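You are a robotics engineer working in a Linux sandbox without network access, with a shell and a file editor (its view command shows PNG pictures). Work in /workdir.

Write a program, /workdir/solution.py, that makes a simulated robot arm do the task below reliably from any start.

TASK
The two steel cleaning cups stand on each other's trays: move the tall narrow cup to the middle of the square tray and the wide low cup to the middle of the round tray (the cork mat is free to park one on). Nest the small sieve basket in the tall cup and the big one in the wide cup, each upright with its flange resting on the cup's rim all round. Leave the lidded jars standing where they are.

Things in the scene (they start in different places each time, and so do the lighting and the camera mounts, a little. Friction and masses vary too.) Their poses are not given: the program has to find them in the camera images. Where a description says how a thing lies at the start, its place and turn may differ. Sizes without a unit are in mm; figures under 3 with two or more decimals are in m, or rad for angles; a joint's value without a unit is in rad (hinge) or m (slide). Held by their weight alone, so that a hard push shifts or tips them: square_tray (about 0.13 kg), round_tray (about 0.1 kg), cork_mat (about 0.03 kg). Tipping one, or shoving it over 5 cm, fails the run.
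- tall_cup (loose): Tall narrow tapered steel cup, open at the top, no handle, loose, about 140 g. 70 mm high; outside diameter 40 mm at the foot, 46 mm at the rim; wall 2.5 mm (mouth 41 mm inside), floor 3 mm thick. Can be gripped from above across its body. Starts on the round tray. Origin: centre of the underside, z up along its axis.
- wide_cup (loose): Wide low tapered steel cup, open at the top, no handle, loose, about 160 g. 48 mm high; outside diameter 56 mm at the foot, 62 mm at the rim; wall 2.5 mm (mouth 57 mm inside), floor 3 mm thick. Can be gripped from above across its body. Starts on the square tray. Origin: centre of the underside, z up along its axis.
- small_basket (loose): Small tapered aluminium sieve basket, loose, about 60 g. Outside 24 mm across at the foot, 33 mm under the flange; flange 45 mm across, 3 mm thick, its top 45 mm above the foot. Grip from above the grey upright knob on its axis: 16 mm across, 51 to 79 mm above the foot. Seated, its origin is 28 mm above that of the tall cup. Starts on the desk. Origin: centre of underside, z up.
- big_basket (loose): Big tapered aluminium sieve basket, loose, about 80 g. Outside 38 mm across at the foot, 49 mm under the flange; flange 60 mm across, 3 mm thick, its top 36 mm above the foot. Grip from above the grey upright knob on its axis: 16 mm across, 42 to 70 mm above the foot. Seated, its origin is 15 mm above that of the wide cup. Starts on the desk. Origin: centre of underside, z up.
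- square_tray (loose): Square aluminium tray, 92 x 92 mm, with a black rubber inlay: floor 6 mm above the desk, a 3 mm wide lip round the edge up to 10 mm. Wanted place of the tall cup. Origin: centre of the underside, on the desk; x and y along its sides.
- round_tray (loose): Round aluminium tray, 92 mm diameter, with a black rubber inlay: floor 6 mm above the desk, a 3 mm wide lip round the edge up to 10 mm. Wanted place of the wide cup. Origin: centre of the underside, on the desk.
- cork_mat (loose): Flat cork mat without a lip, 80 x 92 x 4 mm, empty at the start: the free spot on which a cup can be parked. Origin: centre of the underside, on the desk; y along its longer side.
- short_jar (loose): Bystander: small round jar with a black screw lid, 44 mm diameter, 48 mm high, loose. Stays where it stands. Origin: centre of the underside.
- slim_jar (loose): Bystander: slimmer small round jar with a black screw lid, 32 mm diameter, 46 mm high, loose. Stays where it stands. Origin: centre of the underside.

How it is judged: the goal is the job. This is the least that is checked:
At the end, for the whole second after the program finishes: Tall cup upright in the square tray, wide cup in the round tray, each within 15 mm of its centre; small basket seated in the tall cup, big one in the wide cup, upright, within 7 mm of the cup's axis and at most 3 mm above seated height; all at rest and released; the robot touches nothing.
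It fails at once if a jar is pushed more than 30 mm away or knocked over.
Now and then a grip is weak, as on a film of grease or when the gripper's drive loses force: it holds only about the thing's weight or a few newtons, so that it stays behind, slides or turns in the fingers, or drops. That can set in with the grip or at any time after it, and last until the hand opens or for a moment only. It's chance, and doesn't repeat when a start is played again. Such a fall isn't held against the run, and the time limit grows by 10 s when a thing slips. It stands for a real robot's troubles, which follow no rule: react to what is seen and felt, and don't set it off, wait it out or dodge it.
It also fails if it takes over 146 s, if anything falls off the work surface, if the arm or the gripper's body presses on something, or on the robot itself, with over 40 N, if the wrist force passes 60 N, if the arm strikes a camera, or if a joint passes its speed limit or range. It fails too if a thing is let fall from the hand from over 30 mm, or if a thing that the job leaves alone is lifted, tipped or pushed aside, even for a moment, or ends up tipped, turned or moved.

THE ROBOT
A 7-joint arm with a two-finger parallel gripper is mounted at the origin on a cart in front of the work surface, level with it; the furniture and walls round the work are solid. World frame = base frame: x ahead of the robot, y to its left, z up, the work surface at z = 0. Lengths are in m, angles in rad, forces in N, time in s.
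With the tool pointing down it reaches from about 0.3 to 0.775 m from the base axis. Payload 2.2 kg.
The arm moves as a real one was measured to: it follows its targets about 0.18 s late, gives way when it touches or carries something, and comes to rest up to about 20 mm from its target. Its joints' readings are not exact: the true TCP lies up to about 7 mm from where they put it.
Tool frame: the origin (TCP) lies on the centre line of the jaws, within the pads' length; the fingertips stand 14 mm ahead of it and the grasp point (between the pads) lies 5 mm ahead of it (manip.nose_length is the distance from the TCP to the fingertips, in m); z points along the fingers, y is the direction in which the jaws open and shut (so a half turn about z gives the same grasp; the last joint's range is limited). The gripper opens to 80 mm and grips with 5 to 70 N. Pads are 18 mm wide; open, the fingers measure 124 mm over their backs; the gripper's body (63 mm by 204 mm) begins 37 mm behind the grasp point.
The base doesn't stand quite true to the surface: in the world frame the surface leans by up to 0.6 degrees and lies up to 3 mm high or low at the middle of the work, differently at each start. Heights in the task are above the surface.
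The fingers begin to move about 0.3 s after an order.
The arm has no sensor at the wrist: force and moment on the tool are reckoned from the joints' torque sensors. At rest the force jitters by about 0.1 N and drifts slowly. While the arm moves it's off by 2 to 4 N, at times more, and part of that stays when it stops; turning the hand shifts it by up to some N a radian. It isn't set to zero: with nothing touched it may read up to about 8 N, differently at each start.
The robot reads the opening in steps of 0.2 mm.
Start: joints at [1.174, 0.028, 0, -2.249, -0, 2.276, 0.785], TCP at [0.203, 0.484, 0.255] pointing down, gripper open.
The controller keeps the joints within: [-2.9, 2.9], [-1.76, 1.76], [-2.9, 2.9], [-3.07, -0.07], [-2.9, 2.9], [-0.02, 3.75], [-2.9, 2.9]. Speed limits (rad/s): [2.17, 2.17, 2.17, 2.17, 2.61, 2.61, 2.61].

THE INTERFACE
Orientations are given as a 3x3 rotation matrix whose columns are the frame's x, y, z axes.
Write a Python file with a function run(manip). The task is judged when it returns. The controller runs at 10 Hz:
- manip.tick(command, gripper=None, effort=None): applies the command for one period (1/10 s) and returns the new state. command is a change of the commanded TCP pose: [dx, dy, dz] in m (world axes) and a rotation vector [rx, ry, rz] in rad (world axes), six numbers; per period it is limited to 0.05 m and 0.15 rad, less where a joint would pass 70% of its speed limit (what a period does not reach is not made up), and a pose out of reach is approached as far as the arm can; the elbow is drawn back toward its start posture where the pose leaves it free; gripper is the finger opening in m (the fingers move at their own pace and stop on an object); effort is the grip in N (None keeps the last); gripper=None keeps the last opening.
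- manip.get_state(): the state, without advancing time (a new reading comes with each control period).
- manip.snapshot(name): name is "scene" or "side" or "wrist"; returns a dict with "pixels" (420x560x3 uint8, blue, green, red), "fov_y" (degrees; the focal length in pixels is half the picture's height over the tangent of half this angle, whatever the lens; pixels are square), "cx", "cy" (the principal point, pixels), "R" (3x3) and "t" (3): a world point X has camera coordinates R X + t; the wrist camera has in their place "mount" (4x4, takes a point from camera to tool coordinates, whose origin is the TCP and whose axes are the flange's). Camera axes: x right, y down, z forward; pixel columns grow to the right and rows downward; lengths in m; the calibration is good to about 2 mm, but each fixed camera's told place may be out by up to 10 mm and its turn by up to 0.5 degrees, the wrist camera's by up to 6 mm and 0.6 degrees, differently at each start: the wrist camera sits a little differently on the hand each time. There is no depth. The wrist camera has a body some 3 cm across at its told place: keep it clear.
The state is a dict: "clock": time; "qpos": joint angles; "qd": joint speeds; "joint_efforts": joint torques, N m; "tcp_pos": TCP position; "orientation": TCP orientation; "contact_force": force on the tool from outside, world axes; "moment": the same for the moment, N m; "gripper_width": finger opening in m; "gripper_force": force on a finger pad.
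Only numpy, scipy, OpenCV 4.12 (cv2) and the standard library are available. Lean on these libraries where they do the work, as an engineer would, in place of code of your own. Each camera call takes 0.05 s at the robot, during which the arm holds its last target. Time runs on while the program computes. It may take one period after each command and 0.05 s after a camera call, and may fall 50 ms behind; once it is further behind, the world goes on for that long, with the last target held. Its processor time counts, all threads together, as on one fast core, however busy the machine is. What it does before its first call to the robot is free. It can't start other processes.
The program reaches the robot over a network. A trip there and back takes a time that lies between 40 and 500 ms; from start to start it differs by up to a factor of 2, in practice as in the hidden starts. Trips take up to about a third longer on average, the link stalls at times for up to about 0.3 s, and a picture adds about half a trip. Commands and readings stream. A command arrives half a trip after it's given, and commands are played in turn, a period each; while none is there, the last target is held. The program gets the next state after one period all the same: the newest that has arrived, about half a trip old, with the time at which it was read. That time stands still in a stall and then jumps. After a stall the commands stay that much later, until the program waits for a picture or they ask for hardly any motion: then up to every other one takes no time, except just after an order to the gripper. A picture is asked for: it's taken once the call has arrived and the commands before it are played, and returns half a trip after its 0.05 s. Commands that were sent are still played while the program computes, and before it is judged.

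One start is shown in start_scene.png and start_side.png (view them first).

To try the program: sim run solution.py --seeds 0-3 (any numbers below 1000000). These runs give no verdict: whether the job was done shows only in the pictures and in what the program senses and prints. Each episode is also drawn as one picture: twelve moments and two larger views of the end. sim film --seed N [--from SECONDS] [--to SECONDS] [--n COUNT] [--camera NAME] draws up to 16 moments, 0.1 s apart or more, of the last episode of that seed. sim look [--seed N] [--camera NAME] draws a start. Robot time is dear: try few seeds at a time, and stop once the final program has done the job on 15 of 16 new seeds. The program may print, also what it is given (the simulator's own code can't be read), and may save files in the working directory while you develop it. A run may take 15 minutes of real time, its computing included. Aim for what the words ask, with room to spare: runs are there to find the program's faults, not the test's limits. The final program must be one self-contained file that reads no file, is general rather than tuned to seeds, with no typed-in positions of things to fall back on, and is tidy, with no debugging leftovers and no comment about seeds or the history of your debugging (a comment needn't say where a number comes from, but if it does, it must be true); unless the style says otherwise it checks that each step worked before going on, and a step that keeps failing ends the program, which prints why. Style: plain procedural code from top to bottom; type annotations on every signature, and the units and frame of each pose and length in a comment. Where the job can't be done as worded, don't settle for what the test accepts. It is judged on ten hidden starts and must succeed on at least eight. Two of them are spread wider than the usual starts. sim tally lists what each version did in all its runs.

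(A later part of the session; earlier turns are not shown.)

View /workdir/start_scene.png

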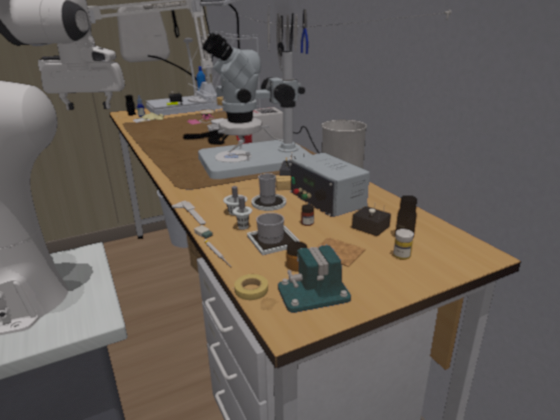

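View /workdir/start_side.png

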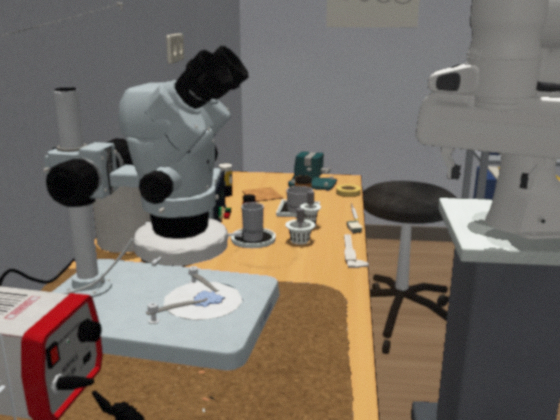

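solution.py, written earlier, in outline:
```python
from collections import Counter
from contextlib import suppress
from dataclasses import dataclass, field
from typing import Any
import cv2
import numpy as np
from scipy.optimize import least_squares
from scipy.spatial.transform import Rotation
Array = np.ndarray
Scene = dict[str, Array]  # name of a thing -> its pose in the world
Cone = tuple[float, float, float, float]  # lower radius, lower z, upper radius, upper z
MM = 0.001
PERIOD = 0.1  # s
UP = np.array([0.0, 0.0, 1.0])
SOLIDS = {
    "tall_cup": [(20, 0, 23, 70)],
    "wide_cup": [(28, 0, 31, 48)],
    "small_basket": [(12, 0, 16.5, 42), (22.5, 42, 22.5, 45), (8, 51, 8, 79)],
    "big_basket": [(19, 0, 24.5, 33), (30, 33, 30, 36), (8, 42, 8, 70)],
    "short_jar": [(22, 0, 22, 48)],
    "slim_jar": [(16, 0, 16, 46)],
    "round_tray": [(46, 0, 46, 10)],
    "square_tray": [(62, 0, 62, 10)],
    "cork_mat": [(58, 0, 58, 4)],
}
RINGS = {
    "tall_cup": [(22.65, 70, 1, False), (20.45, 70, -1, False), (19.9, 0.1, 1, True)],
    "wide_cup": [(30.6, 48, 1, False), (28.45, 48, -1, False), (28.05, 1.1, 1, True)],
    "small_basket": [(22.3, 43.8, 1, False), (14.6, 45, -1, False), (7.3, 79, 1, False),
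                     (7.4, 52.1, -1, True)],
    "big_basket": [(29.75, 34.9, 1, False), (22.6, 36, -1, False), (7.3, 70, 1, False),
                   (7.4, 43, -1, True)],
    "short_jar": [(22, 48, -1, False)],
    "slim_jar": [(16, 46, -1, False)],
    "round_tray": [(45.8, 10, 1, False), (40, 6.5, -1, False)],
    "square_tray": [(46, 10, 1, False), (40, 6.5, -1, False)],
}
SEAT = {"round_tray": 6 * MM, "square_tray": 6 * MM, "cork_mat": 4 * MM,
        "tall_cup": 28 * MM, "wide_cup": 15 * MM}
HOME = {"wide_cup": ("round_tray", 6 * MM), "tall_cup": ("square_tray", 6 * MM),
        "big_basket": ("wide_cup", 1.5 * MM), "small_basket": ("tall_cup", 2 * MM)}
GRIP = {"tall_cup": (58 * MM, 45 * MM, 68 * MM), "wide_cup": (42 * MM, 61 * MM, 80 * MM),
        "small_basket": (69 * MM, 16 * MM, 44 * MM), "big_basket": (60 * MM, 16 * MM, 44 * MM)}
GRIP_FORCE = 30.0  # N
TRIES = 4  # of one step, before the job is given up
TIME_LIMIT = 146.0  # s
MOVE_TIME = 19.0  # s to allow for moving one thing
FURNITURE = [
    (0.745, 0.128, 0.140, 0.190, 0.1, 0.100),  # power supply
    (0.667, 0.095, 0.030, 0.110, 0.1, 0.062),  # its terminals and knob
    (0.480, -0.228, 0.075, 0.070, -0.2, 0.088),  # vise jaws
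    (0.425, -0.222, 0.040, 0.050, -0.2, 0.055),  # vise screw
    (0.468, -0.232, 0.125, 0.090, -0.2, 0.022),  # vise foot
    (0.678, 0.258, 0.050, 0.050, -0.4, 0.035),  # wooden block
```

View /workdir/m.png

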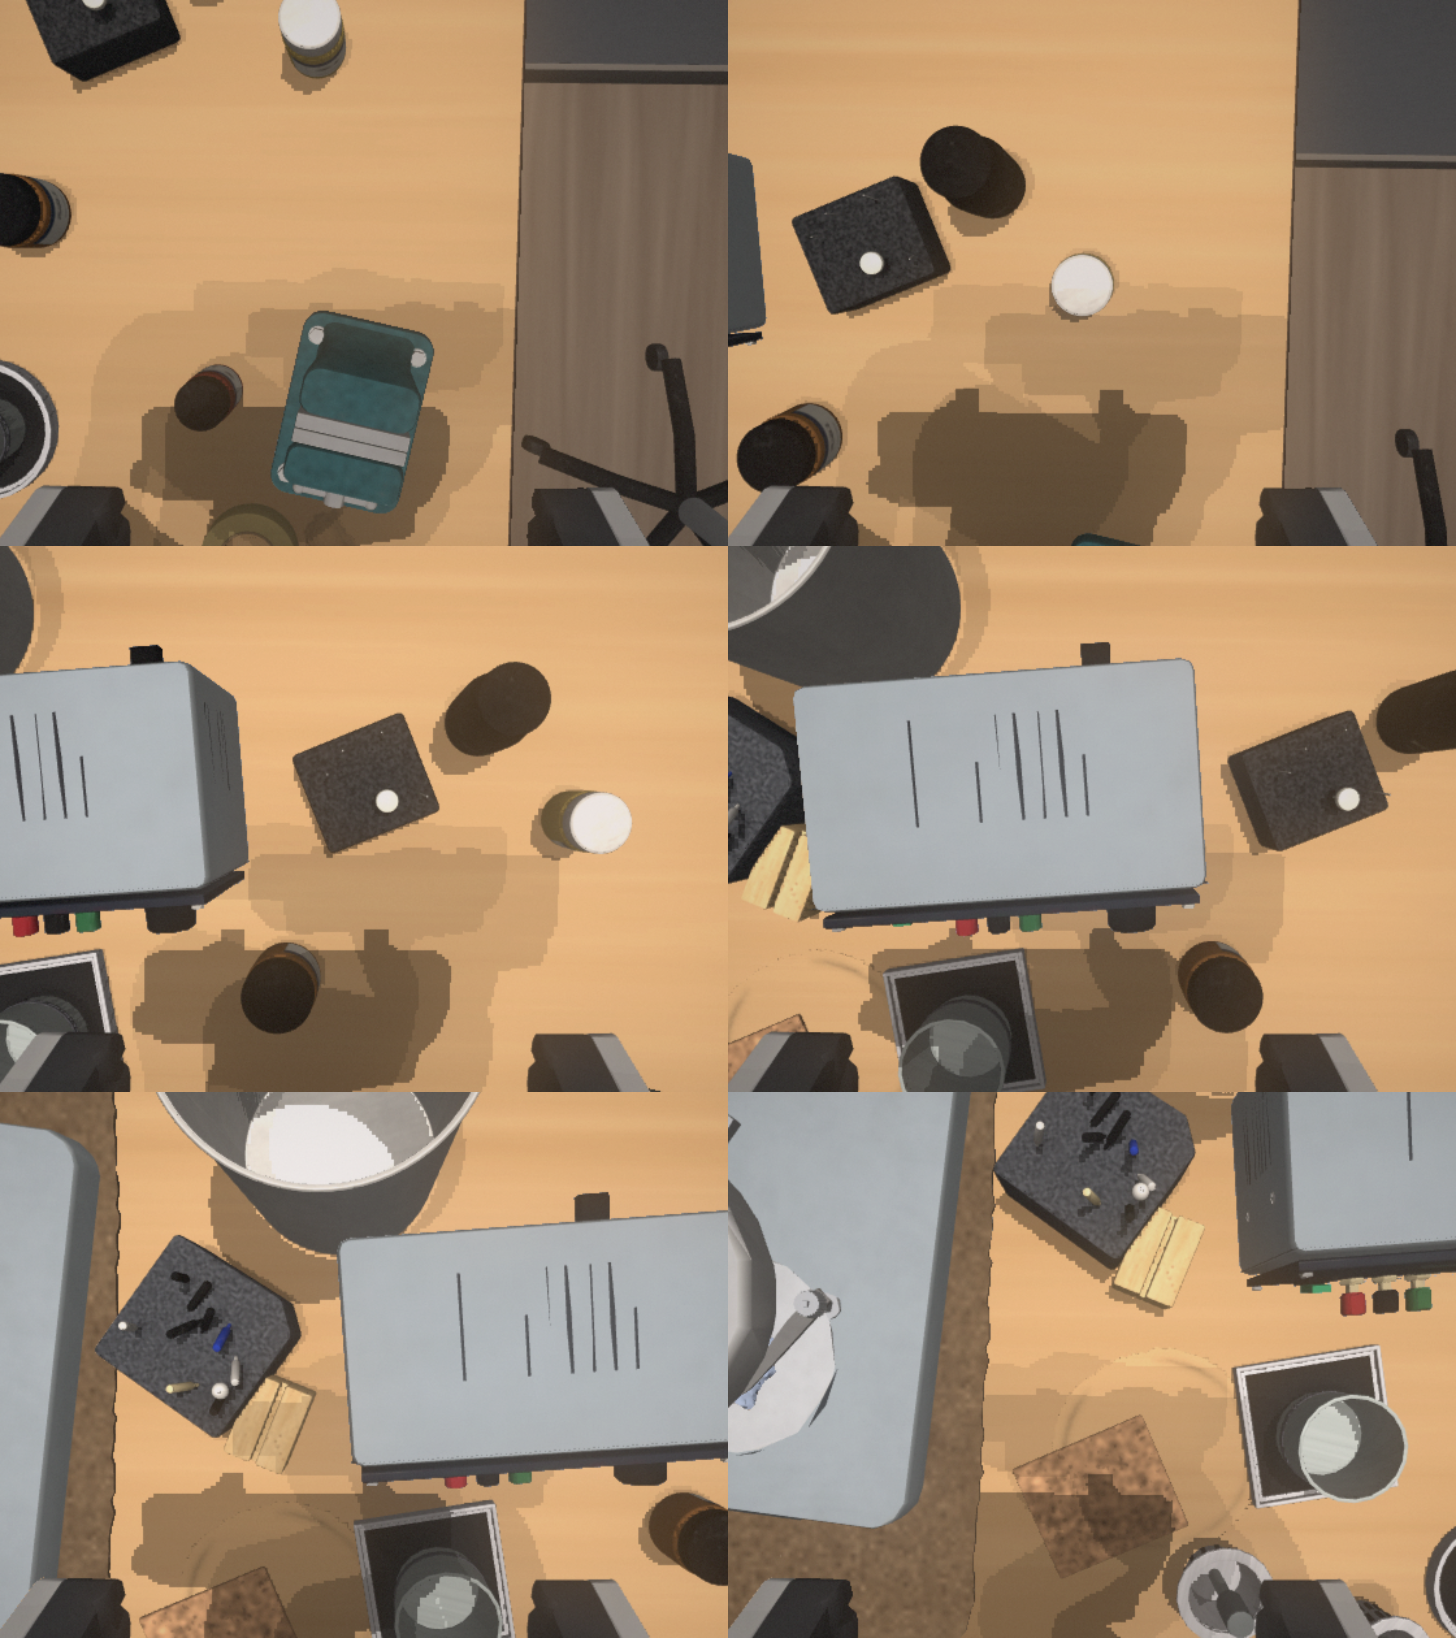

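```bash
cd /workdir && sed -n 322,652p solution.py
```

```bash
cd /workdir && cat > dev/t12.py <<'E'
import pickle,sys;sys.path.insert(0,'.')
from solution import *
np.set_printoptions(linewidth=200,suppress=True,precision=0)
L=pickle.load(open('data/s16.pkl','rb'));V=[make_view(*s) for s in L['shots']]
def ray(i,p):
    v=V[i];return v.camera[:3,3],v.camera[:3,:3]@np.linalg.inv(v.lens)@[p[0]/1.3,p[1]/1.3,1]
def tri(*o):
    A=0;b=0
    for i,p in o:
        c,d=ray(i,p);d=d/np.linalg.norm(d);M=np.eye(3)-np.outer(d,d);A=A+M;b=b+M@c
    return np.linalg.solve(A,b)*1000
def bp(i,p,z):
    c,d=ray(i,p);return (c+d*(z-c[2])/d[2])*1000
print('psu far left',tri((7,(68,144)),(8,(340,148))),'near left',tri((7,(88,363)),(8,(355,373)),(9,(567,158))))
print('far right',tri((7,(463,113)),(6,(187,116))),'near right',tri((7,(478,337)),(6,(203,325))))
print('plate left',tri((7,(97,378)),(8,(363,388)),(9,(520,190))),'plate right',tri((7,(472,355)),(6,(244,332))))
print('red',tri((6,(25,385)),(7,(238,385)),(8,(456,392)),(9,(625,217))),'green',tri((6,(88,382)),(7,(303,382)),(8,(520,388)),(9,(691,213))))
print('knob',tri((6,(171,386)),(7,(404,385)),(8,(640,391))))
print('wood',tri((8,(285,381)),(9,(442,215))),tri((8,(315,303)),(9,(476,132))),tri((8,(225,355)),(9,(384,188))))
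print('pin2',tri((8,(220,345)),(9,(388,172))),tri((8,(95,257)),(9,(266,78))),tri((8,(300,235)),(9,(467,58))),bp(8,(177,143),.035))
print('bits',tri((8,(220,298)),(9,(412,99))),tri((8,(171,297)),(9,(359,100))),tri((8,(122,233)),(9,(311,33))))
print('pin1',tri((6,(292,210)),(5,(63,218))),tri((6,(330,308)),(5,(102,314))),tri((6,(402,167)),(5,(170,176))),tri((6,(440,262)),(7,(660,260))),'pin',tri((6,(387,255)),(5,(143,263)),(7,(620,253))))
print('pill',tri((5,(354,285)),(6,(600,277))),'brown',tri((5,(227,160)),(6,(517,150))))
for i in (9,):
  print('micro',[bp(9,p,.025) for p in ((150,435),(190,400),(240,0),(0,415))])
E
python3 dev/t12.py; ls -t *.png | head -20; ls
```

```text
        ahead = ring + MM * np.cross(UP, outward)
        along = project(view.lens, view.camera, transform(pose, ahead)) - at
        normal = sign * along[:, ::-1] * [1, -1] / np.linalg.norm(along, axis=1)[:, None]
        above = [cone for cone in SOLIDS[name] if cone[1] > z]
        keep = lookup(hidden | silhouette(view, pose, above), at[None], 1)[0] == 0
        if near_side_only:
            keep &= np.sum(outward * (eye - ring), axis=1) > 0.12 * (eye[2] - z * MM)
        points.append(ring[keep])
        normals.append(normal[keep])
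    return np.vstack(points), np.vstack(normals)


def search(view: View, name: str, guesses: list[Array], reach: float, hidden: Array) -> Array:
    """The pose, among the guesses shifted sideways by up to reach, that best matches the edges."""
    edges = edge_field(shade(view, name), 1.5)
    pixel = np.linalg.norm(view.camera[:3, 3] - guesses[0][:3, 3]) / view.lens[0, 0]  # m
    step = max(1.5 * pixel, reach / 20)
    span = np.arange(-reach, reach + step / 2, step)
    shifts = np.stack(np.meshgrid(span, span, [0.0]), axis=-1).reshape(-1, 1, 3)
    best, best_score = guesses[0], -np.inf
    for guess in guesses:
        points, normals = visible_edges(view, name, guess, hidden)
        if len(points) < 20:
            continue
        at = project(view.lens, view.camera, transform(guess, points[::2]) + shifts)
        scores = np.einsum("spk,pk->s", lookup(edges, at), normals[::2]) / at.shape[1]
        if scores.max() > best_score:
            best_score = scores.max()
            best = make_pose(guess[:3, 3] + shifts[scores.argmax(), 0], guess[:3, :3])
    return best


def refine(view: View, name: str, pose: Array, hidden: Array, z_slack: float,
           lean_slack: float) -> tuple[Array, float]:
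    """Pull the outline onto the nearest edges; returns the pose and the share of it that fits.

    The slacks say how far the given pose's height (m) and lean (rad) may be out.
    """
    image = cv2.GaussianBlur(shade(view, name), (0, 0), 0.7)
    slack = np.array([z_slack, lean_slack, lean_slack, 0.1])
    start, support = pose, 0.0
    for window in (4.0, 3.0, 2.0, 2.0):  # pixels to either side of the outline
        points, normals = visible_edges(view, name, pose, hidden)
        if len(points) < 20:
            return start, 0.0
        at = project(view.lens, view.camera, transform(pose, points))
        steps = np.arange(-window - 0.5, window + 0.6, 0.25)
        lines = at[:, None] + steps[:, None] * normals[:, None]
        sideways = normals[:, None, ::-1] * [1, -1]
        profile = np.mean([lookup(image, lines + k * sideways) for k in (-1.5, 0, 1.5)], axis=0)
        slope = profile[:, 4:] - profile[:, :-4]
        offset = steps[2:-2][slope.argmax(axis=1)]
        found = (slope.max(axis=1) > 0.012) & (np.abs(offset) < window - 0.1)
        if found.sum() < 15:
            return start, 0.0
        edges = at + offset[:, None] * normals

        def misfit(change: Array) -> Array:
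            trial = project(view.lens, view.camera, transform(nudged(start, change), points))
            gap = np.sum((trial - edges) * normals, axis=1)[found]
            return np.r_[np.arcsinh(3 * gap / window), change[2:] / slack]

        result = least_squares(misfit, change_between(start, pose), max_nfev=6, ftol=1e-3,
                               x_scale=[MM] * 3 + [0.02] * 3)
        pose = nudged(start, result.x)
        support = np.sum(np.abs(result.fun[:-4]) < 1.4) / len(points)
    return pose, float(support)


def covered_by(view: View, things: Scene) -> Array:
    """1 where a finger or one of these things covers the picture."""
    masks = [silhouette(view, pose, SOLIDS[name]) for name, pose in things.items()]
    return np.bitwise_or.reduce([view.hand, *masks])


def measure(view: View, name: str, guesses: list[Array], reach: float, hidden: Array,
            z_slack: float = 3 * MM, lean_slack: float = 0.005) -> Array | None:
    """The thing's pose within reach (m) of one of the guesses, or None if it isn't there."""
    pose = search(view, name, guesses, reach, hidden)
    pose, support = refine(view, name, pose, hidden, z_slack, lean_slack)
    return pose if support > 0.6 else None


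def measure_on_foot(view: View, name: str, guess: Array, z_slack: float) -> Array | None:
    """A cup's or basket's pose near the guess: level if that fits, else leaning on something."""
    centre = transform(guess, collar_of(name))
    ways = circle(1 / MM, 0, 8)
    for turns, lean_slack in ((np.zeros((1, 3)), 0.005), (np.vstack([0.15 * ways, 0.3 * ways]), 0.05)):
        guesses = [make_pose(centre, turn) @ make_pose(-collar_of(name))
                   for turn in Rotation.from_rotvec(turns).as_matrix()]
        seen = measure(view, name, guesses, 12 * MM, view.hand, z_slack, lean_slack)
        if seen is not None:
            return seen
    return None


# ---------------------------------------------------------------- finding things on the desk

def rectify(view: View, image: Array, z: float) -> tuple[Array, Array]:
    """The image laid onto GRID at world height z, and 1 where the camera sees that cell."""
    plane = np.array([[0, CELL, AREA[0, 0]], [CELL, 0, AREA[0, 1]], [0, 0, z], [0, 0, 1]])
    warp = view.lens @ (np.linalg.inv(view.camera) @ plane)[:3]
    size, flags = GRID.shape[1::-1], cv2.INTER_LINEAR | cv2.WARP_INVERSE_MAP
    flat = cv2.warpPerspective(image, warp, size, flags=flags, borderMode=cv2.BORDER_REPLICATE)
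    return flat, cv2.warpPerspective(1 - view.hand, warp, size, flags=flags).astype(np.float32)


def ring_votes(views: list[View], name: str, base: float) -> Array:
    """For each GRID cell, how well the views fit this round thing upright there at z = base."""
    total, weights = 0.0, 0.0
    for view in views:
        votes, cover = [], []
        for radius, z, sign, near_side_only in RINGS[name]:
            if near_side_only:
                continue
            flat, seen = rectify(view, shade(view, name), base + z * MM)
            across, down = cv2.split(edge_field(flat, 0.7))
            half = int(radius * MM / CELL) + 3
            rows, columns = np.mgrid[-half:half + 1, -half:half + 1].astype(np.float32)
            distance = np.hypot(rows, columns) + 1e-6
            band = np.exp(-2 * (distance - radius * MM / CELL) ** 2)
            band *= -sign / band.sum() / distance
            votes.append(cv2.filter2D(across * seen, -1, band * columns)
                         + cv2.filter2D(down * seen, -1, band * rows))
            cover.append(cv2.blur(seen, (2 * half, 2 * half)))
        weight = np.min(cover, axis=0) ** 4
        total += weight * cv2.dilate(np.mean(votes, axis=0), np.ones((5, 5)))
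        weights += weight
    return cv2.GaussianBlur(total / np.maximum(weights, 0.8), (0, 0), 1.5)


def cork_votes(views: list[View]) -> Array:
    """For each GRID cell, the share of speckled brown in a mat-sized disc around it."""
    total, weights = 0.0, 1e-3
    for view in views:
        green = np.log(view.pixels[..., 1].astype(np.float32) + 8)
        grain = np.abs(cv2.GaussianBlur(green, (0, 0), 1) - cv2.GaussianBlur(green, (0, 0), 2.5))
        grain = cv2.medianBlur(np.clip(grain * 2000, 0, 255).astype(np.uint8), 13)
        brown = view.pixels[..., 2] > 1.3 * view.pixels[..., 0]
        flat, seen = rectify(view, np.clip(grain.astype(np.float32) / 10 - 1, 0, 1) * brown, 4 * MM)
        total += flat * seen
        weights += seen
    disc = cv2.getStructuringElement(cv2.MORPH_ELLIPSE, (int(96 * MM / CELL) | 1,) * 2)
    return cv2.filter2D(total / weights, -1, disc / disc.sum())


def best_cell(votes: Array, taken: Scene, base: float) -> tuple[Array, float]:
    """The pose at the best GRID cell that none of the taken things covers, and its vote."""
    for name, pose in taken.items():
        radius = max(cone[2] for cone in SOLIDS[name]) * MM
        votes = np.where(np.linalg.norm(GRID - pose[:2, 3], axis=-1) < radius, 0, votes)
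    cell = np.unravel_index(votes.argmax(), votes.shape)
    return make_pose(np.r_[GRID[cell], base]), float(votes[cell])


def nearest_view(views: list[View], pose: Array) -> View:
    return min(views, key=lambda view: distance_across(view.camera, pose))


def find_things(views: list[View]) -> Scene:
    """Every thing's pose at the start of the job."""
    scene = {}
    for name, base in (("tall_cup", 6 * MM), ("wide_cup", 6 * MM), ("big_basket", 0.0),
                       ("small_basket", 0.0)):
        guess, _ = best_cell(ring_votes(views, name, base), scene, base)
        view = nearest_view(views, guess)
        scene[name] = measure(view, name, [guess], 8 * MM, view.hand, 6 * MM)
        if scene[name] is None:
            raise StepFailed(f"cannot find the {name}")
    for name, cup, turns in (("round_tray", "tall_cup", [0.0]),
                             ("square_tray", "wide_cup", np.arange(-0.78, 0.78, 0.06))):
        centre = scene[cup][:3, 3] - SEAT[name] * UP
        guesses = [nudged(make_pose(centre), np.r_[np.zeros(5), turn]) for turn in turns]
        view = nearest_view(views, scene[cup])
        hidden = covered_by(view, {cup: scene[cup]})
        scene[name] = measure(view, name, guesses, 26 * MM, hidden, 6 * MM)
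        if scene[name] is None:
            raise StepFailed(f"cannot find the {name}")
    desk = desk_height(scene)
    for name in ("short_jar", "slim_jar", "cork_mat"):
        votes = cork_votes(views) if name == "cork_mat" else ring_votes(views, name, desk)
        scene[name], vote = best_cell(votes, scene, desk)
        if vote < 0.4:
            raise StepFailed(f"cannot find the {name}")
    return scene


def find_again(views: list[View], scene: Scene, name: str) -> Array | None:
    """The pose of a cup or basket that has landed on its foot, on the desk or in a cup."""
    heights = (3,) if name.endswith("cup") else (3, 21, 34, 60)  # mm above the desk
    bases = [desk_height(scene) + z * MM for z in heights]
    guess, vote = max((best_cell(ring_votes(views, name, base), {}, base) for base in bases),
                      key=lambda found: found[1])
    return measure_on_foot(nearest_view(views, guess), name, guess, 8 * MM) if vote > 0.25 else None


def desk_height(scene: Scene) -> float:
    """World z of the desk, from the trays that stand on it."""
    return (scene["round_tray"][2, 3] + scene["square_tray"][2, 3]) / 2


# ---------------------------------------------------------------- keeping clear

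def obstacles(scene: Scene, leave_out: tuple[str, ...]) -> Array:
    """What stands on the desk, as rows of upright discs: x, y, radius, top; m, world."""
    discs = []
    for name in scene.keys() - set(leave_out):
        for r0, z0, r1, z1 in SOLIDS[name]:
            low, high = transform(scene[name], np.outer([z0, z1], UP) * MM)
            top = max(low[2], high[2]) + r1 * MM * np.sin(lean_of(scene[name]))
            discs += [(*point[:2], r1 * MM, top) for point in np.linspace(low, high, 3)]
    for x, y, length, width, turn, height in FURNITURE:
        spans = [np.linspace(-size / 2, size / 2, int(size / 0.02) + 2) for size in (length, width)]
        points = np.stack(np.meshgrid(*spans, [height]), axis=-1).reshape(-1, 3)
        points = Rotation.from_rotvec(turn * UP).apply(points) + [x, y, desk_height(scene)]
        discs += [(*point[:2], 2 * MM, point[2]) for point in points]
    return np.array(discs)


def hand_parts(opening: float, load: str | None = None) -> Array:
    """Rows of rounded boxes: centre x, y, half sizes x, y, rounding, underside z; m, tool frame."""
    finger = opening / MM / 2 + 11
    parts = [(0, finger, 11, 11, 0, 14), (0, -finger, 11, 11, 0, 14),
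             (0, 0, 32, 102, 0, -32), (82, 4, 12, 12, 10, -57)]
    if load:
        parts += [(0, 0, 0, 0, r1, GRIP[load][0] / MM - z0) for _, z0, r1, _ in SOLIDS[load]]
    return np.array(parts) * MM


def side_gaps(places: Array, parts: Array, discs: Array) -> Array:
    """Horizontal gaps [place, part, disc] with the hand pointing down at rows of x, y, yaw."""
    dx, dy = discs[:, 0] - places[:, :1], discs[:, 1] - places[:, 1:2]
    cos, sin = np.cos(places[:, 2:]), np.sin(places[:, 2:])
    x, y = (cos * dx + sin * dy)[:, None], (sin * dx - cos * dy)[:, None]
    centre_x, centre_y, half_x, half_y, rounding, _ = parts.T[..., None]
    return np.hypot(np.maximum(np.abs(x - centre_x) - half_x, 0),
                    np.maximum(np.abs(y - centre_y) - half_y, 0)) - rounding - discs[:, 2]


def choose_yaw(position: Array, present_yaw: float, parts: Array, discs: Array) -> float:
    """The hand's turn that leaves it room with the TCP at this world position."""
    yaws = np.linspace(-1.75, 1.75, 51)
    last_joint = np.pi / 4 + np.arctan2(position[1], position[0]) - yaws
    yaws = yaws[np.abs(last_joint) < 2.65]
    beside = side_gaps(np.c_[np.tile(position[:2], (len(yaws), 1)), yaws], parts, discs)
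    room = np.maximum(beside, position[2] - parts[:, 5:] - discs[:, 3]).min(axis=(1, 2))
    best = np.argmax(np.minimum(room, 14 * MM) - MM * (np.abs(yaws - present_yaw) + np.abs(yaws)))
    if room[best] < 0:
        raise StepFailed("there is no room for the hand")
    return float(yaws[best])


def plan_route(start: Array, end: Array, parts: Array, discs: Array,
               bends: list[float]) -> list[Array]:
    """TCP poses from above start to above end that clear everything and stay low.

    Each bend is a sideways bulge of the way (m) to try.
    """
    share = np.linspace(0, 1, 21)
    hump = np.sin(np.pi * share)
    first, last = (np.r_[pose[:2, 3], yaw_of(pose)] for pose in (start, end))
    length = max(distance_across(start, end), 0.05)
    sideways = np.cross(UP, last - first) / length
    margin = (6 + 12 * np.sqrt(hump))[:, None, None] * MM
    ramp = 1.2 * length * np.abs(share[:, None] - share)  # m the hand may sink between places
    routes = []
    for bend in bends:
        places = first + np.outer(share, last - first) + bend * np.outer(hump, sideways)
        if bend and np.any((places[:, :2] < AREA[0] + 0.03) | (places[:, :2] > AREA[1] - 0.04)):
            continue
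        near = side_gaps(places, parts, discs) < margin
        z = np.where(near, discs[:, 3] + parts[:, 5:] + 15 * MM, 0).max(axis=(1, 2))
        z[[0, -1]] = np.maximum(z[[0, -1]], [start[2, 3], end[2, 3]])
        z = (z - ramp).max(axis=1)
        z = np.minimum(np.maximum.accumulate(z), np.maximum.accumulate(z[::-1])[::-1])
        routes.append((z.mean() + 0.15 * abs(bend), z, places))
    _, heights, places = min(routes, key=lambda route: route[0])
    return [pointing_down(np.r_[place[:2], z], place[2]) for place, z in zip(places, heights)]


# ---------------------------------------------------------------- moving the arm

def jacobian(joints: Array, point: Array) -> Array:
    """Joint rates to the twist (world axes) of the hand at this world point."""
    frame, columns = np.eye(4), []
    for (a, d, alpha), angle in zip(LINKS, joints):
        turn = Rotation.from_euler("XZ", [alpha, angle]).as_matrix()
        frame = frame @ make_pose(np.array([a, 0, 0]) + d * turn[:, 2], turn)
        columns.append(np.r_[np.cross(frame[:3, 2], point - frame[:3, 3]), frame[:3, 2]])
    return np.array(columns).T


def tcp_pose(arm: Arm) -> Array:
    return make_pose(arm.state["tcp_pos"], arm.state["orientation"])


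def tick(arm: Arm, goal: Array, correct: bool = True) -> None:
    """One period toward the goal, commanding beyond it by what friction will hold back.

    With correct, horizontal error is summed away whenever the goal holds its place.
    """
    position, joints = arm.state["tcp_pos"], arm.state["qpos"]
    arm.trail.append(goal[:3, 3])
    steady = np.ptp(arm.trail[-6:], axis=0) < np.array([1.5, 1.5, 16]) * MM
    error = np.mean(arm.trail[-5:-2] or arm.trail, axis=0) - position  # the arm follows late
    step = 0.13 * np.clip(error, -3 * MM, 3 * MM) * (np.abs(error) > 0.3 * MM)
    step *= np.array([1, 1, 0]) * (correct and steady.all())
    arm.trim = np.clip(arm.trim + step, -6 * MM, 6 * MM) * (1 if steady[:2].all() else 0.95)
    at_tcp = jacobian(joints, position)
    at_flange = jacobian(joints, position - FLANGE_TO_TCP * arm.state["orientation"][:, 2])
    joint_motion = np.linalg.pinv(at_tcp) @ (change_between(arm.goal, goal) + np.r_[step, 0, 0, 0])
    arm.sliding = np.clip(arm.sliding + joint_motion / 0.001, -1, 1)
    spring = at_flange.T @ FLANGE_SPRING @ at_flange + JOINT_SPRING
    lead = at_tcp @ np.linalg.solve(spring, JOINT_LOAD + JOINT_FRICTION * arm.sliding)
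    change = change_between(arm.command, nudged(goal, lead + np.r_[arm.trim, 0, 0, 0]))
    # Stay inside the controller's limits for one period: what it cut off would be lost.
    change /= max(1, np.linalg.norm(change[:3]) / 0.045, np.linalg.norm(change[3:]) / 0.14,
                  np.abs(np.linalg.pinv(at_tcp) @ change).max() / 0.135)
    arm.state = arm.manip.tick(change, arm.opening, GRIP_FORCE)
    arm.goal, arm.command = goal, nudged(arm.command, change)
    if arm.held_width and arm.state["gripper_width"] < arm.held_width - 6 * MM:
        arm.held_width = 0.0
        raise StepFailed("it slipped out of the fingers")


def glide(arm: Arm, path: list[Array], speed: float, guard: float = 20.0) -> None:
    """Follow the TCP poses smoothly at up to speed (m/s); stop at a push of over guard (N)."""
    poses = [arm.goal, *path]
    changes = np.array([change_between(a, b) for a, b in zip(poses, poses[1:])])
    times = np.maximum(np.linalg.norm(changes[:, :3], axis=1) / speed,
                       np.linalg.norm(changes[:, 3:], axis=1) / 1.2) + 1e-6
```

```text
psu far left [763. 184. 101.] near left [658. 176. 104.]
far right [778.  -3. 104.] near right [676. -11. 109.]
plate left [644. 182.  73.] plate right [661. -19.  56.]
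red [633. 117.  37.] green [635.  78.  37.]
knob [639.  20.  62.]
wood [635. 222.  22.] [684. 203.  28.] [651. 258.  25.]
pin2 [659. 257.  40.] [711. 327.  47.] [725. 211.  37.] [778. 282.  35.]
bits [691. 247.  81.] [691. 274.  77.] [724. 298.  78.]
pin1 [738. -44.  33.] [680. -67.  33.] [ 763. -109.   35.] [ 708. -132.   37.] pin [ 712. -100.   55.]
pill [ 700. -219.   56.] brown [ 762. -159.  101.]
micro [array([498., 403.,  25.]), array([521., 378.,  25.]), array([763., 346.,  25.]), array([511., 496.,  25.])]
m.png
m4.png
m2.png
m5.png
g_side.png
g_scene.png
start_scene.png
start_side.png
data
dev
g_scene.png
g_side.png
m.png
m2.png
m4.png
m5.png
pics
solution.py
start_scene.png
start_side.png
```

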